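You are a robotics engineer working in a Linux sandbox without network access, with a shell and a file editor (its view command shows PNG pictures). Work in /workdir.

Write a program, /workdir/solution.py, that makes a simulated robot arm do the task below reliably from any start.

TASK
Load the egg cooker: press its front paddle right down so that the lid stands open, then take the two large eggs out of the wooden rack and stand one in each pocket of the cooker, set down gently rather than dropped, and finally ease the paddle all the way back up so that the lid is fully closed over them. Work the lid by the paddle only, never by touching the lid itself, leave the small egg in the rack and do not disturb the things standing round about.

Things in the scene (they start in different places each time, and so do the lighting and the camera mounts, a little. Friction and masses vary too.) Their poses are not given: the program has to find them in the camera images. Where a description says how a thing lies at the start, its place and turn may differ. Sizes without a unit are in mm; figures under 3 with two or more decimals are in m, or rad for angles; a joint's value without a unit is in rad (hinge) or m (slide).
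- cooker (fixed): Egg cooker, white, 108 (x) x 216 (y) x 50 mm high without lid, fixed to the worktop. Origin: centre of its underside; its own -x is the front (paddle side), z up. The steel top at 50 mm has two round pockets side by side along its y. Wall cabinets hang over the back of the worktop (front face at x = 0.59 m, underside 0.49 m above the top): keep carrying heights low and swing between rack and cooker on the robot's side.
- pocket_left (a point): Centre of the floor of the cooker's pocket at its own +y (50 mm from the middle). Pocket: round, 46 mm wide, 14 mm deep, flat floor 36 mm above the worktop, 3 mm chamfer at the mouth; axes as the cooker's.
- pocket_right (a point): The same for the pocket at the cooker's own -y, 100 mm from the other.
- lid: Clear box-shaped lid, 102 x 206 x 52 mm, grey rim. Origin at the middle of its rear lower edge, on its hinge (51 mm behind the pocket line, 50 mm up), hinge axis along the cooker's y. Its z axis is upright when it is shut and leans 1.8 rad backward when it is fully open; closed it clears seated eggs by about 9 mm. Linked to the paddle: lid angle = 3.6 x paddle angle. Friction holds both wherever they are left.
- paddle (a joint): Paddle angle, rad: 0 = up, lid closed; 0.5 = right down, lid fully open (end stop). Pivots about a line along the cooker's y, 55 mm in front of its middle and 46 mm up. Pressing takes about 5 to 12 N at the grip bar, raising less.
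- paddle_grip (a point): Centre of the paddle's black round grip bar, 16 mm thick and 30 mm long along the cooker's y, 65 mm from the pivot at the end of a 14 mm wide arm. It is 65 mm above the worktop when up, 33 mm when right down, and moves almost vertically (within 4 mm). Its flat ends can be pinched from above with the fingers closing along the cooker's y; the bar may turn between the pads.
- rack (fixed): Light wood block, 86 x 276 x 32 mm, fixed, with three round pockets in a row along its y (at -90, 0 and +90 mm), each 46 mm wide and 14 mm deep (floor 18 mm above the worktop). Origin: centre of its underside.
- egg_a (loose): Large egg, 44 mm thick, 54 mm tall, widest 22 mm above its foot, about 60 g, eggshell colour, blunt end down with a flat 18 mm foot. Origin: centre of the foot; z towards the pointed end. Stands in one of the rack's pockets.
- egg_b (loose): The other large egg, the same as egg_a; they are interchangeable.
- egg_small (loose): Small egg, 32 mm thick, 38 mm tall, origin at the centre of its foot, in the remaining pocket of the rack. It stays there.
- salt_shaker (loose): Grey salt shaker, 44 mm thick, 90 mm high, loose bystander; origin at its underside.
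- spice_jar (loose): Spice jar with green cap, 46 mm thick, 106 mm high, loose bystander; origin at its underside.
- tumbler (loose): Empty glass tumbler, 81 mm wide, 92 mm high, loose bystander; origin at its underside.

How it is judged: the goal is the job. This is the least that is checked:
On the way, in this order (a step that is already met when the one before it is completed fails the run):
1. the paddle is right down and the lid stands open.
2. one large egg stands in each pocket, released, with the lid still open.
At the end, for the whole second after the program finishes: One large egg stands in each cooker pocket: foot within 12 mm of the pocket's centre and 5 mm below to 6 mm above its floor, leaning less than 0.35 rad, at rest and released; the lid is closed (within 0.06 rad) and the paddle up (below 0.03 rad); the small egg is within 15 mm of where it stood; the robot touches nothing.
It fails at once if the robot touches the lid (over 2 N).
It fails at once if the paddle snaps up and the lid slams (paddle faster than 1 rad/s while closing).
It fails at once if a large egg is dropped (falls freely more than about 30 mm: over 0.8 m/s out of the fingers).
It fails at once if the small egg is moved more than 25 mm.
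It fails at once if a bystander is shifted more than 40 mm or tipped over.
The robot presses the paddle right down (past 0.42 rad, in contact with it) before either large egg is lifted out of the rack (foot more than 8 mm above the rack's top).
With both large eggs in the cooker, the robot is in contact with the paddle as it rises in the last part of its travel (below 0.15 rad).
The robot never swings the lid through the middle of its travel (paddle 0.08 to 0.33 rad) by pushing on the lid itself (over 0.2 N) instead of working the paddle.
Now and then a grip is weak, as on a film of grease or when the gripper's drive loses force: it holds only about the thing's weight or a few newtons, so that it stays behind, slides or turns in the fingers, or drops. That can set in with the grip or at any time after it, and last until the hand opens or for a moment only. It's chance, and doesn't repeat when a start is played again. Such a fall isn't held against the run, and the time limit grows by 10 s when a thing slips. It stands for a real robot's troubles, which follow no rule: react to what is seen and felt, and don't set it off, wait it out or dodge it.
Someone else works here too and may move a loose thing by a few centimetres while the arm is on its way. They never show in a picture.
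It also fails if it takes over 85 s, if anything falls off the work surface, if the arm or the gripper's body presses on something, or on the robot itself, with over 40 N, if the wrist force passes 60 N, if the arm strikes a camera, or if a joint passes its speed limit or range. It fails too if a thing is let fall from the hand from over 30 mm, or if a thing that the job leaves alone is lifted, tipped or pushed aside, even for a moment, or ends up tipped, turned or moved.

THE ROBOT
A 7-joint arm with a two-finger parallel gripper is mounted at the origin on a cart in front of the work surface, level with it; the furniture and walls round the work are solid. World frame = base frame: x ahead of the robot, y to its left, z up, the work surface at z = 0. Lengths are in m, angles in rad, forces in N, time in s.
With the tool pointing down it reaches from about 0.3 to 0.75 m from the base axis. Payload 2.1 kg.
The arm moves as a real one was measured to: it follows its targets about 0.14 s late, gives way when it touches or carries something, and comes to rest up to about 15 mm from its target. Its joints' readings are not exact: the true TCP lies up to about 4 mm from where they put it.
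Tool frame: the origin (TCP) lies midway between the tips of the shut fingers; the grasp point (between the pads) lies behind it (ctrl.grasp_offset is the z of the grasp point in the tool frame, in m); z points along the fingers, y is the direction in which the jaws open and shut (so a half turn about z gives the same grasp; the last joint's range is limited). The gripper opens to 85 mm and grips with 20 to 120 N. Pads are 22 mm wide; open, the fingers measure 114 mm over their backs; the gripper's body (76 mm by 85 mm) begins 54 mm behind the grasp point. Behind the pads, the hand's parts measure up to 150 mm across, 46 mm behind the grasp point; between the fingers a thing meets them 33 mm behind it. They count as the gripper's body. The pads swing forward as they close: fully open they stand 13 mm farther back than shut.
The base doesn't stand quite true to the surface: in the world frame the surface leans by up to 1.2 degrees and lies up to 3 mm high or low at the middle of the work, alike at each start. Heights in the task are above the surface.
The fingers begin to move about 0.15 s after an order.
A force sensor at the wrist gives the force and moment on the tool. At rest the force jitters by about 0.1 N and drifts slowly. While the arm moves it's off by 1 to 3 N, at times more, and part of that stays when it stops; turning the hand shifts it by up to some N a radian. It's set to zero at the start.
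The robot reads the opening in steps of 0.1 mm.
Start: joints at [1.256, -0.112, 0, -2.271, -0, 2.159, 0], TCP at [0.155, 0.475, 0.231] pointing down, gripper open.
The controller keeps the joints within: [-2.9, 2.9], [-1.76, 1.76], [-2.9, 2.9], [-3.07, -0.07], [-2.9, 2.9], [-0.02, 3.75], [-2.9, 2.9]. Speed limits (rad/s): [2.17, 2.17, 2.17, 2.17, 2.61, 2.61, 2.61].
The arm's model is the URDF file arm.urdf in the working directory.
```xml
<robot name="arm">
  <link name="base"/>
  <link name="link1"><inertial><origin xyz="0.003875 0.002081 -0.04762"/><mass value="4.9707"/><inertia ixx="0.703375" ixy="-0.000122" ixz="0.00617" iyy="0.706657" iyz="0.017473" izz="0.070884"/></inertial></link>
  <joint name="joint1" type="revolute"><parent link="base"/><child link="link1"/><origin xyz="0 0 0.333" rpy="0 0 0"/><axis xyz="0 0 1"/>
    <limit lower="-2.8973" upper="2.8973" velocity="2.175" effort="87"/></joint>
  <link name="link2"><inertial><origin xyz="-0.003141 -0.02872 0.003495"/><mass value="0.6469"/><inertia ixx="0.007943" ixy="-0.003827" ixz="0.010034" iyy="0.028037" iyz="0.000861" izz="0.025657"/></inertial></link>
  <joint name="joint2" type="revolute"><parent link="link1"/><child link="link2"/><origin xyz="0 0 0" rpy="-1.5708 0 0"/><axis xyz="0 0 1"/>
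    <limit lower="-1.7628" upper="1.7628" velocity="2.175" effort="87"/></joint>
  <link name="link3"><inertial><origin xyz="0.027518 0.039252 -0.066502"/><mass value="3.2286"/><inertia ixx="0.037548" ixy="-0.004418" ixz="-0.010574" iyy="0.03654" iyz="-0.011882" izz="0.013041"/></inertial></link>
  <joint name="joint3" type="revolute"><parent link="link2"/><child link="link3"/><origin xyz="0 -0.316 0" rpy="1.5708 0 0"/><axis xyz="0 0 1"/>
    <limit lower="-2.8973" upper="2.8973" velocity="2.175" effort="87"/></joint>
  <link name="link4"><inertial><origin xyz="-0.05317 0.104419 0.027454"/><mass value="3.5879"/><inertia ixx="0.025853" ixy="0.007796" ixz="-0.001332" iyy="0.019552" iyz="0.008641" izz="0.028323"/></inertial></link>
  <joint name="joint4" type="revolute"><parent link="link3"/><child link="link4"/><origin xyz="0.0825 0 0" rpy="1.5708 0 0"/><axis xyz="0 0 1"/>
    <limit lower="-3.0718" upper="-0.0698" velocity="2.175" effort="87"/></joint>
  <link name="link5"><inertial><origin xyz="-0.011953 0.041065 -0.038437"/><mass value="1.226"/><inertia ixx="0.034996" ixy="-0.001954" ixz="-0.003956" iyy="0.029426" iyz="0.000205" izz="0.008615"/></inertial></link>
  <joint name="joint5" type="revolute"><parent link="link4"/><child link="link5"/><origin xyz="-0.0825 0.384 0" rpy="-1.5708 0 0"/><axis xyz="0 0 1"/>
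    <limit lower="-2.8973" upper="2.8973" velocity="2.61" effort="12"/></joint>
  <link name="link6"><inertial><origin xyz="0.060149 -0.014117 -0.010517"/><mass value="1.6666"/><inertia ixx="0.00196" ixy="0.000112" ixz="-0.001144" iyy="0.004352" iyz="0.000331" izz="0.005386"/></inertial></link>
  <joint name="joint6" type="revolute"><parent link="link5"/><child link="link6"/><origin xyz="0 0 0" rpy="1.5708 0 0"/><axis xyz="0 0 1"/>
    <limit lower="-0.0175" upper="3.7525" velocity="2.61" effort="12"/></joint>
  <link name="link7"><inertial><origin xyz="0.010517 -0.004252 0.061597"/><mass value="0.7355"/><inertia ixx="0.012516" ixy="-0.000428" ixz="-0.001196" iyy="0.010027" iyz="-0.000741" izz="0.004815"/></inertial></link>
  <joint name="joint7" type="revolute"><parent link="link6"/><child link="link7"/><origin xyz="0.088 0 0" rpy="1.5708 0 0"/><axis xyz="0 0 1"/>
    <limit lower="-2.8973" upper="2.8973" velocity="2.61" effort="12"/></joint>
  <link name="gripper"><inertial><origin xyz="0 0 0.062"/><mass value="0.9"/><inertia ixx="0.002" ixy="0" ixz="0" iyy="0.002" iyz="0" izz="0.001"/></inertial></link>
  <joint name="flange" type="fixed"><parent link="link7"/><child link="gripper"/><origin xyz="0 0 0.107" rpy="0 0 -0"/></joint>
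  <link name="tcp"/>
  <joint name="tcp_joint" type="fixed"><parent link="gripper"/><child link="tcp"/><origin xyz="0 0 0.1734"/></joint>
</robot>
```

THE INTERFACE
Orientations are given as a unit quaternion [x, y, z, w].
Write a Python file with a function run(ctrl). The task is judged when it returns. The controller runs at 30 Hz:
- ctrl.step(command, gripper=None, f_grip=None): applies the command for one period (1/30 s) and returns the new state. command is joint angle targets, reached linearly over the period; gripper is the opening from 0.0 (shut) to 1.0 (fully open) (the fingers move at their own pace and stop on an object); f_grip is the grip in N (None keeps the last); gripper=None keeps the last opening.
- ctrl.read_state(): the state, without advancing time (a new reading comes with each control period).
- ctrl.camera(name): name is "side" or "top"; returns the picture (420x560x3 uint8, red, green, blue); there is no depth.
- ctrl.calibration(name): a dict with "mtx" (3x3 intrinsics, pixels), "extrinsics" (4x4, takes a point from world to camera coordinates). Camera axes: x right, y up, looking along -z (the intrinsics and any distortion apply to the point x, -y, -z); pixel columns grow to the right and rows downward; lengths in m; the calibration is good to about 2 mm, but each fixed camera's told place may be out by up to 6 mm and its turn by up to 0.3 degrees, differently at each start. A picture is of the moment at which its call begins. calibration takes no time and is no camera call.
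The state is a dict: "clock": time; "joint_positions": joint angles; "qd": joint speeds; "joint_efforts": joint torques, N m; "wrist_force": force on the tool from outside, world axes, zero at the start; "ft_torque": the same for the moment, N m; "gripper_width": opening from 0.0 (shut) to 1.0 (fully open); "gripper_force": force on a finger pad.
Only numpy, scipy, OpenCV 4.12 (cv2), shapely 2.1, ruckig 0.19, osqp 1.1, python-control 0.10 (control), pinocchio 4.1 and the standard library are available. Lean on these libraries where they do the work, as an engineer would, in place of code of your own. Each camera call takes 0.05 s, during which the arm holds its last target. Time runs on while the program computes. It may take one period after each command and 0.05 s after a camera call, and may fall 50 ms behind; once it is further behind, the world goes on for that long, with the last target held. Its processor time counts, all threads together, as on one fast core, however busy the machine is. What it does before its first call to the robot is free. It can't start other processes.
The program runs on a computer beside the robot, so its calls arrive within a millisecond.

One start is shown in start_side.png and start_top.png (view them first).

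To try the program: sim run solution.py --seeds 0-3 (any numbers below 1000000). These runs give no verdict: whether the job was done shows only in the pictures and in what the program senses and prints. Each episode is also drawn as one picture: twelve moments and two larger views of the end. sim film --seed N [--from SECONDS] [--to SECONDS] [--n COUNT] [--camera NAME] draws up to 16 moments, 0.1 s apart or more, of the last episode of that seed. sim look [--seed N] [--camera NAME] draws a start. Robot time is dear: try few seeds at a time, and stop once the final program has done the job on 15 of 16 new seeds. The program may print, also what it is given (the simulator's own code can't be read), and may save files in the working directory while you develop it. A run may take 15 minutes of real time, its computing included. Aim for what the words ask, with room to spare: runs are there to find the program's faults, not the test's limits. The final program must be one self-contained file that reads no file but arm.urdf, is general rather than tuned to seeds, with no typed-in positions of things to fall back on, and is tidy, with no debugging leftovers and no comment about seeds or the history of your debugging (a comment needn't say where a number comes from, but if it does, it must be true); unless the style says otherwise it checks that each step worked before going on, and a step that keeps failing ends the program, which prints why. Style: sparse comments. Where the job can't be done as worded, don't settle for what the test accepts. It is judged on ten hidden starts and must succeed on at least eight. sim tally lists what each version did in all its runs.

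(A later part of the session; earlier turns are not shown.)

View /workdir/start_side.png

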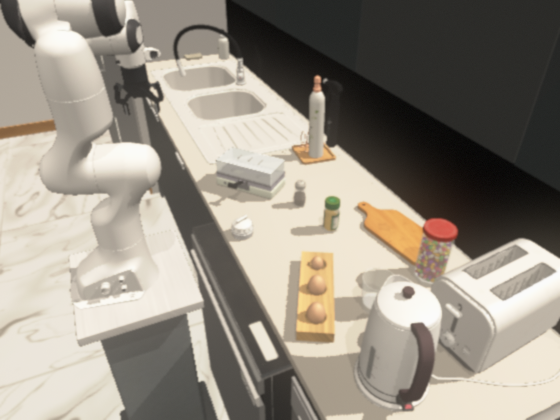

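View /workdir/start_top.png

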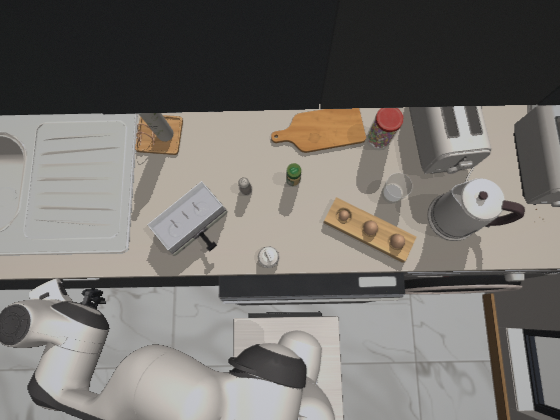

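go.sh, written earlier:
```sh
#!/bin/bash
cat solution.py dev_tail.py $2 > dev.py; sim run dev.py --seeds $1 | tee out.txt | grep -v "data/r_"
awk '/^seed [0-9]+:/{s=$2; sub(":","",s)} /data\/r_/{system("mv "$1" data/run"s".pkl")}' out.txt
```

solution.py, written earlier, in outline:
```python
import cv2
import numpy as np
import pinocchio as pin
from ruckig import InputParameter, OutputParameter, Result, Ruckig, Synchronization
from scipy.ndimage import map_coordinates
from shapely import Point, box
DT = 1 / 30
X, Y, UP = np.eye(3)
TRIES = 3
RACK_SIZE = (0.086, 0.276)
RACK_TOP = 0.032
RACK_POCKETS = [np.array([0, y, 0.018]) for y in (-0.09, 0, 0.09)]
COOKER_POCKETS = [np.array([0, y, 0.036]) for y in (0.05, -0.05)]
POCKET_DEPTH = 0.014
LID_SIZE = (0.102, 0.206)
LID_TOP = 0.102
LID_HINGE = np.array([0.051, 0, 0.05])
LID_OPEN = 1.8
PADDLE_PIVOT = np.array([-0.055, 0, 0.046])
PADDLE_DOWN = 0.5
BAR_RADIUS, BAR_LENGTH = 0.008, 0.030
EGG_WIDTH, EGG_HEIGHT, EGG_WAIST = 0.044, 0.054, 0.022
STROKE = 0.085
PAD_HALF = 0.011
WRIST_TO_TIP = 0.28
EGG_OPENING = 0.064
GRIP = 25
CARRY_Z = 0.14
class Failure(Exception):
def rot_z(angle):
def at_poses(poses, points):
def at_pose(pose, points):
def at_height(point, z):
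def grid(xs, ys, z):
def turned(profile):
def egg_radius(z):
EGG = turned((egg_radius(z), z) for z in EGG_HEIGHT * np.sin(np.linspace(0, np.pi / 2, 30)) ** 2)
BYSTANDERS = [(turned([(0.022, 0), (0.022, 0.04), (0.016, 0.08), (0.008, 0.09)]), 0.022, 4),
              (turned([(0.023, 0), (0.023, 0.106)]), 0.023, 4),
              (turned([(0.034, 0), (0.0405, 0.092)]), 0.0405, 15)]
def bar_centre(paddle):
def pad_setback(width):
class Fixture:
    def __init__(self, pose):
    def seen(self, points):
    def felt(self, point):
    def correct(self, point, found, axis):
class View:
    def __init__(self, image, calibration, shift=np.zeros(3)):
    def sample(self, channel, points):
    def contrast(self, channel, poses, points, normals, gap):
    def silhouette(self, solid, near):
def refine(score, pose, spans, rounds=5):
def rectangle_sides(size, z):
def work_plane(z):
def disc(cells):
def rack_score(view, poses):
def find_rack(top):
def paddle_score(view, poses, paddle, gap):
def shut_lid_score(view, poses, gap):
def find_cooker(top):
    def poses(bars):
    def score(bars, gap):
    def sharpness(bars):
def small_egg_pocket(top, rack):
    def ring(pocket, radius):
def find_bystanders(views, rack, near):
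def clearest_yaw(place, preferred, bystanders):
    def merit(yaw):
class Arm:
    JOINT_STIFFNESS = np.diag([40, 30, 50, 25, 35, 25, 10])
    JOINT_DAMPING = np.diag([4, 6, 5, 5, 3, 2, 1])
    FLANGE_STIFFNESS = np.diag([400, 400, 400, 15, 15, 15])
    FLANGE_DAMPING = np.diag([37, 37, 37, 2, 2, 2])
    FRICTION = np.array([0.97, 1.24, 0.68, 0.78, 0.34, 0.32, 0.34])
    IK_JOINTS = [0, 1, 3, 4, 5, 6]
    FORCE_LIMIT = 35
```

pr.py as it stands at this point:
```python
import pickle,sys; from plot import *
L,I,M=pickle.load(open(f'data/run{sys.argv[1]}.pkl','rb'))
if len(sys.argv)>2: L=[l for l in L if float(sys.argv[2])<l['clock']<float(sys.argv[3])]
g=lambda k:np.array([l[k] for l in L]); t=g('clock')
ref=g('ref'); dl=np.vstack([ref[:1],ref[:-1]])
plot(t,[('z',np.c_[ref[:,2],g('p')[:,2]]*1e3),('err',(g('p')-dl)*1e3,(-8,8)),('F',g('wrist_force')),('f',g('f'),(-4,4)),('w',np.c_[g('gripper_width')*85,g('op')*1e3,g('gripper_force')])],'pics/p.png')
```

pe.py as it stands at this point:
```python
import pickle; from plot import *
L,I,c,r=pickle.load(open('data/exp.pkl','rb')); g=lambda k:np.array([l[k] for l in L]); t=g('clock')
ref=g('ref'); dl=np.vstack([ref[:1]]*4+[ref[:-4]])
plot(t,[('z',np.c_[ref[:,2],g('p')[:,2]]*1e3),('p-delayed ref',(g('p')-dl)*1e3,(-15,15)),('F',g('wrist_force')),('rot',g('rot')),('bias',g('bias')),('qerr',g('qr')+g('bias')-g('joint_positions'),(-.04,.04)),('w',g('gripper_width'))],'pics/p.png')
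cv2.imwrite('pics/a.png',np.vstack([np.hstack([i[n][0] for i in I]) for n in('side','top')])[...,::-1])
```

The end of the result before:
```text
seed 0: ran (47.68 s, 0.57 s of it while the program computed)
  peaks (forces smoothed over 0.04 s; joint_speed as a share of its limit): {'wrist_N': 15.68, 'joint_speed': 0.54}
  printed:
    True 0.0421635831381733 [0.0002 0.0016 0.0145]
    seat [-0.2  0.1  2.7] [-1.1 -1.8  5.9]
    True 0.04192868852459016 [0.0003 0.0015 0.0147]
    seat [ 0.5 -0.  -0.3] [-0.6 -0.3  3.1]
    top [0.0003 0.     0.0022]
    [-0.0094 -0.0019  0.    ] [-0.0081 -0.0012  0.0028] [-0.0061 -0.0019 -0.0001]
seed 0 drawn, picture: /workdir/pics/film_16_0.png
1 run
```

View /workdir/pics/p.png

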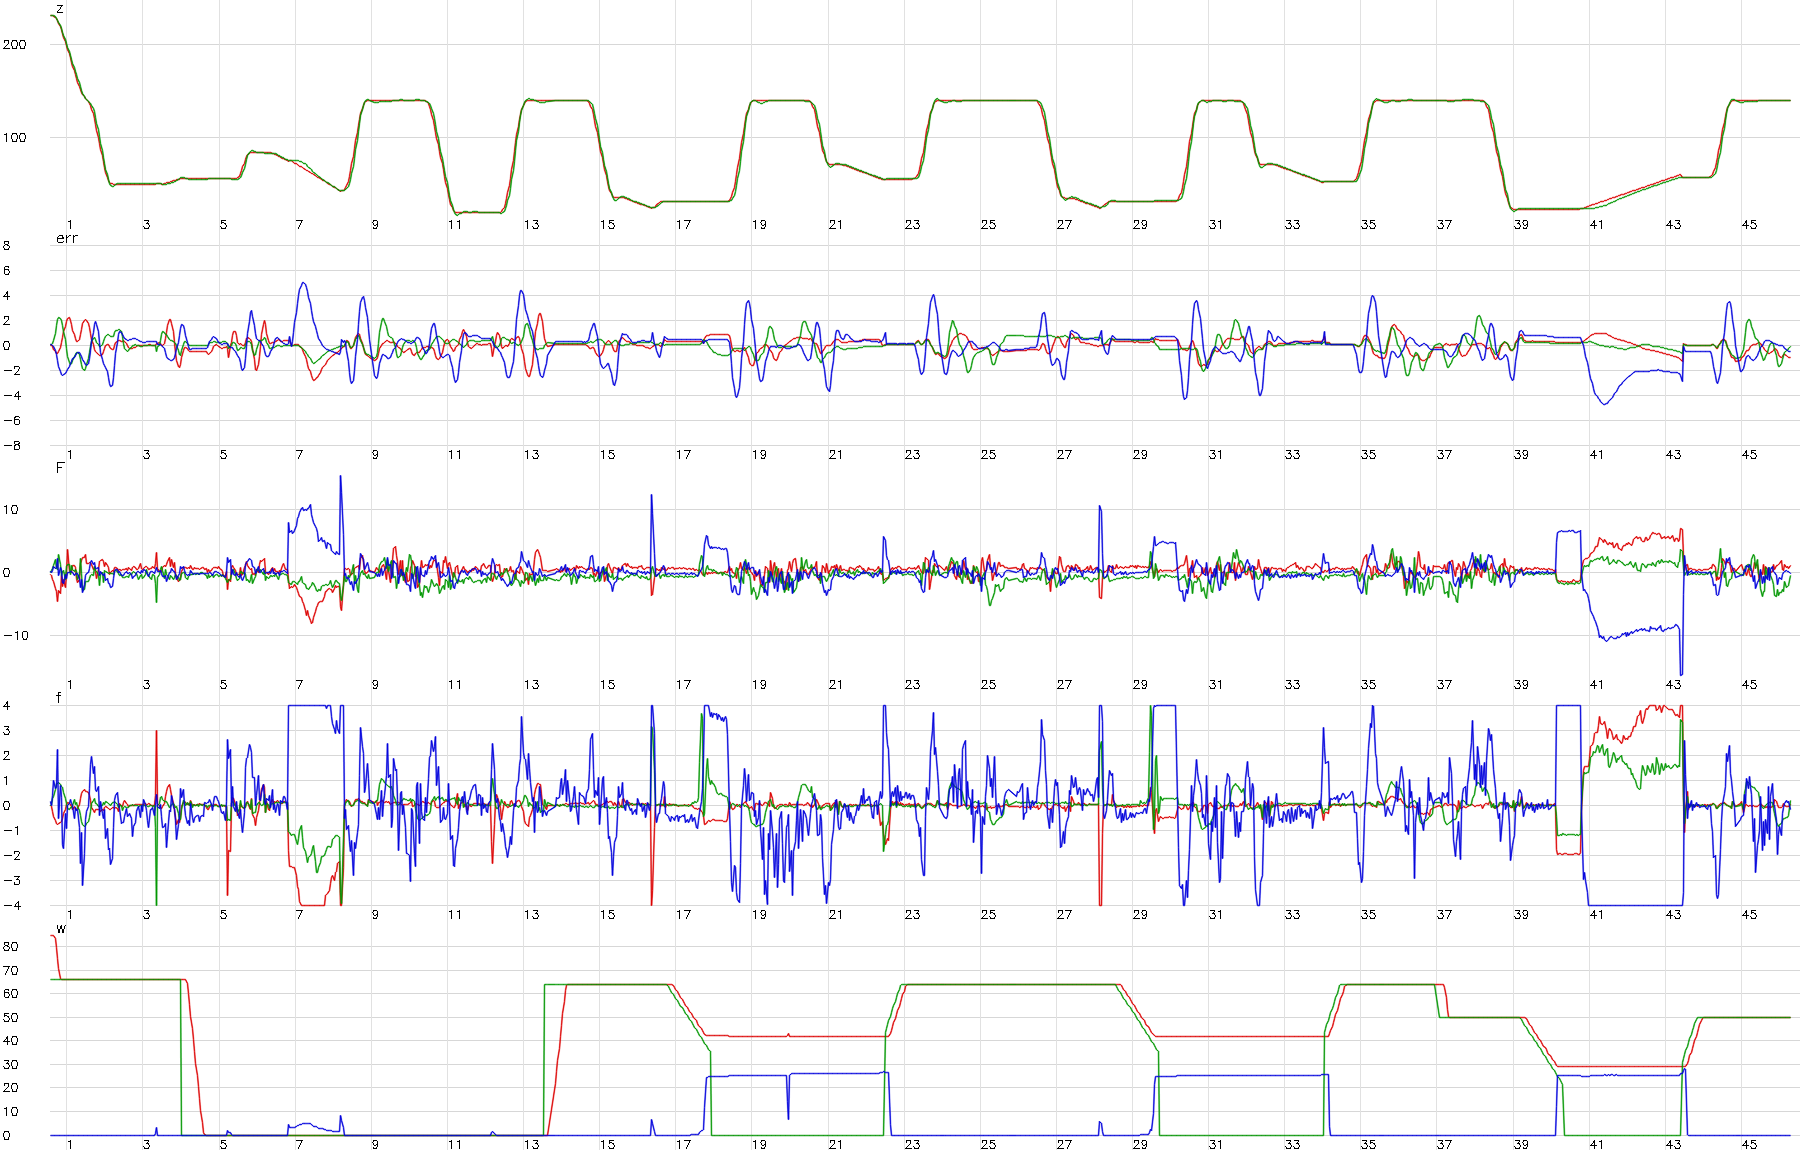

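View /workdir/pics/film_16_0.png

```bash
cd /workdir; cat > shots.py <<'E'
import pickle,sys; from solution import *
L,I,M=pickle.load(open(f'data/run{sys.argv[1]}.pkl','rb'))
T=[]
for a,b in zip(I[::2],I[1::2]):
    im=np.hstack([cv2.resize(a[2][140:290,120:430],None,fx=2,fy=2,interpolation=2),cv2.resize(b[2][130:330,190:370],None,fx=1.5,fy=1.5,interpolation=2)]);cv2.putText(im,'%.1f'%a[0],(5,20),0,.6,(255,0,0));T.append(im)
T+=[T[0]*0]*(len(T)%2)
cv2.imwrite('pics/a.png',np.vstack([np.hstack(T[i:i+2]) for i in range(0,len(T),2)])[...,::-1])
E
python shots.py 0; ./go.sh 1-3
```

View /workdir/pics/a.png

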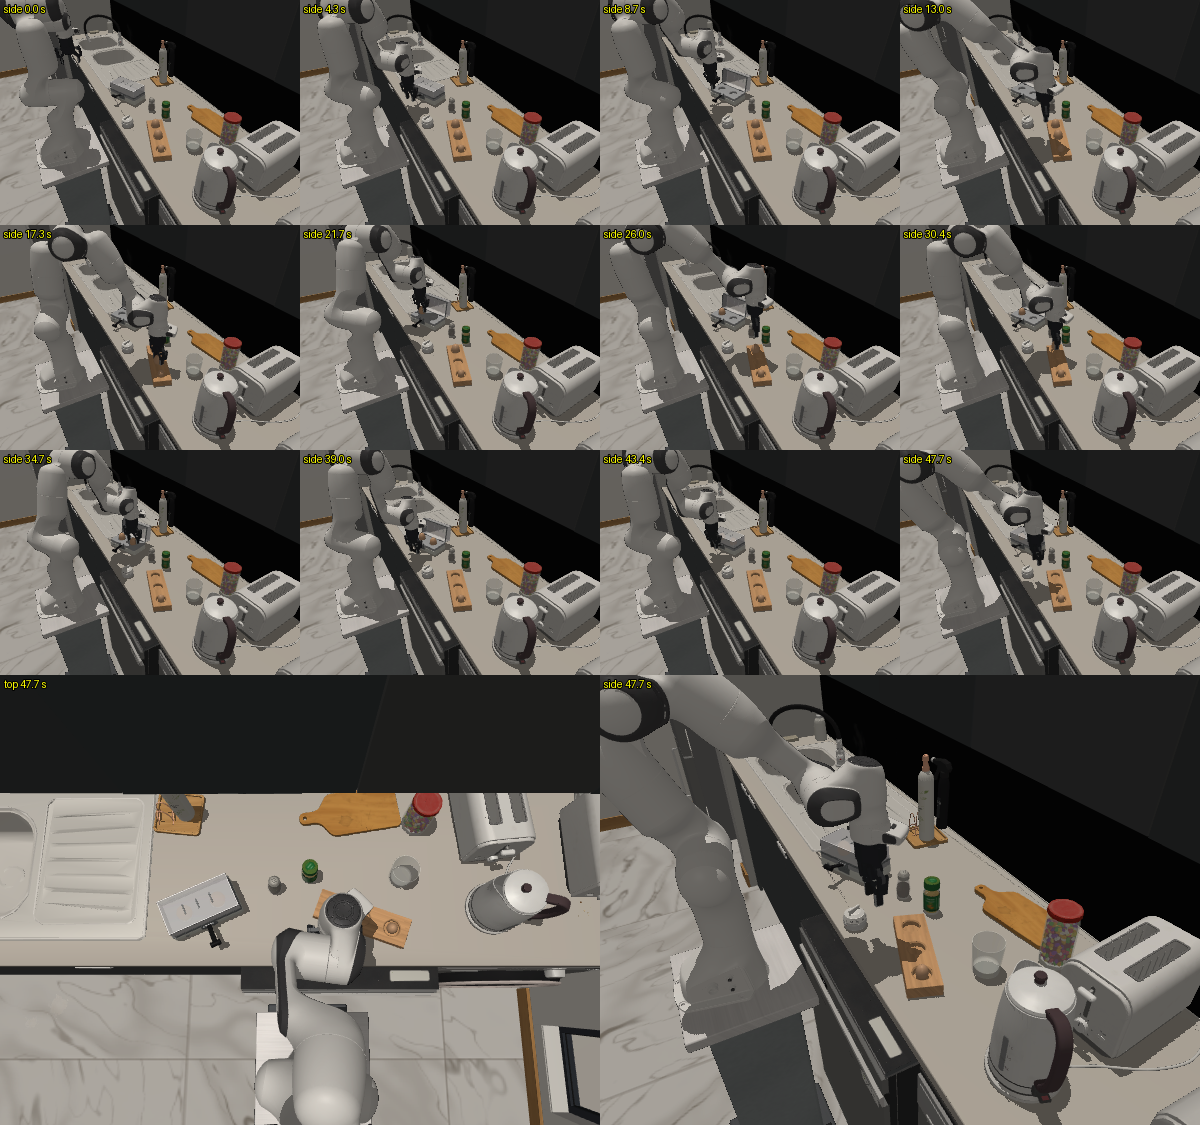

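```text
seed 1: ran (27.23 s, 0.5 s of it while the program computed)
  peaks (forces smoothed over 0.04 s; joint_speed as a share of its limit): {'wrist_N': 13.41, 'joint_speed': 0.54}
  printed:
    True 0.04192868852459016 [0.0003 0.0003 0.0145]
    seat [ 0.3 -0.2  0.9] [-1.7 -1.3  8.7]
    Traceback (most recent call last):
      File "/workdir/dev.py", line 608, in run
        try: _run(C())
             ~~~~^^^^^
      File "/workdir/dev.py", line 585, in run
        Job(ctrl, arm).run()
        ~~~~~~~~~~~~~~~~~~^^
      File "/workdir/dev.py", line 572, in run
        print(self.pick(source), self.arm.width, rot_z(-self.rack.yaw) @ (self.arm.position - self.rack.felt(source)))
              ~~~~~~~~~^^^^^^^^
      File "/workdir/dev.py", line 518, in pick
        arm.move(arm.goal, yaw)
        ~~~~~~~~^^^^^^^^^^^^^^^
      File "/workdir/dev.py", line 393, in move
        result = self.otg.update(self.path, self.next)
    ruckig.RuckigError: 
    [ruckig] error in step 2 in dof: 3 for t sync: 0.000000 input: 
    inp.synchronization = Synchronization.Phase
    inp.current_position = [0.4551916697212498, -0.1739159456283199, 0.14, -0.4585719958933862, 0]
    inp.current_velocity = [-8.673617379884035e-19, 0, 8.235448373272186e-18, 1.503297634775959e-17, 0]
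    inp.current_acceleration = [0, 0, 0, -8.881784197001252e-16, 0]
    inp.target_position = [0.4551916697212498, -0.1739159456283199, 0.14, -0.4585719958933861, 0]
    inp.target_velocity = [0, 0, 0, 0, 0]
    inp.target_acceleration = [0, 0, 0, 0, 0]
    inp.max_velocity = [0.4, 0.4, 0.4, 1.2, 0.9]
    inp.max_acceleration = [1, 1, 1, 4, 3]
    inp.max_jerk = [8, 8, 8, 30, 20]
    inp.max_position = [inf, inf, inf, inf, inf]
    inp.min_position = [-inf, -inf, -inf, -inf, -inf]
    
    
seed 2: ran (46.13 s, 0.39 s of it while the program computed)
  peaks (forces smoothed over 0.04 s; joint_speed as a share of its limit): {'wrist_N': 12.63, 'joint_speed': 0.53}
  printed:
    True 0.04192868852459016 [0.0003 0.0016 0.0147]
    seat [ 0.4 -0.4  0.7] [-0.7 -0.5  3.5]
    True 0.042046135831381726 [0.0005 0.0008 0.0148]
    seat [ 0.4 -0.4 -0.4] [-0.8 -0.6  3.5]
    top [-0.0001 -0.0004  0.0003]
    [-0.0015  0.0038  0.    ] [-0.0079 -0.002   0.0029] [-0.0083 -0.0018 -0.0003]
seed 3: ran (47.68 s, 0.48 s of it while the program computed)
  peaks (forces smoothed over 0.04 s; joint_speed as a share of its limit): {'wrist_N': 13.27, 'joint_speed': 0.55}
  printed:
    True 0.04192868852459016 [0.0002 0.0004 0.0146]
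    seat [ 0.3 -0.3  0.9] [-0.6 -0.4  3.6]
    True 0.042046135831381726 [0.0002 0.0004 0.0147]
    seat [ 0.2 -0.6 -0.1] [-2.3 -1.1  8.1]
    top [ 0.0001 -0.0004  0.0006]
    [-0.0007 -0.0004  0.    ] [-0.0038  0.0058  0.0021] [-0.0026  0.0051 -0.0007]
seed 1 drawn, picture: /workdir/pics/film_19_1.png
seed 2 drawn, picture: /workdir/pics/film_19_2.png
seed 3 drawn, picture: /workdir/pics/film_19_3.png
3 run
```

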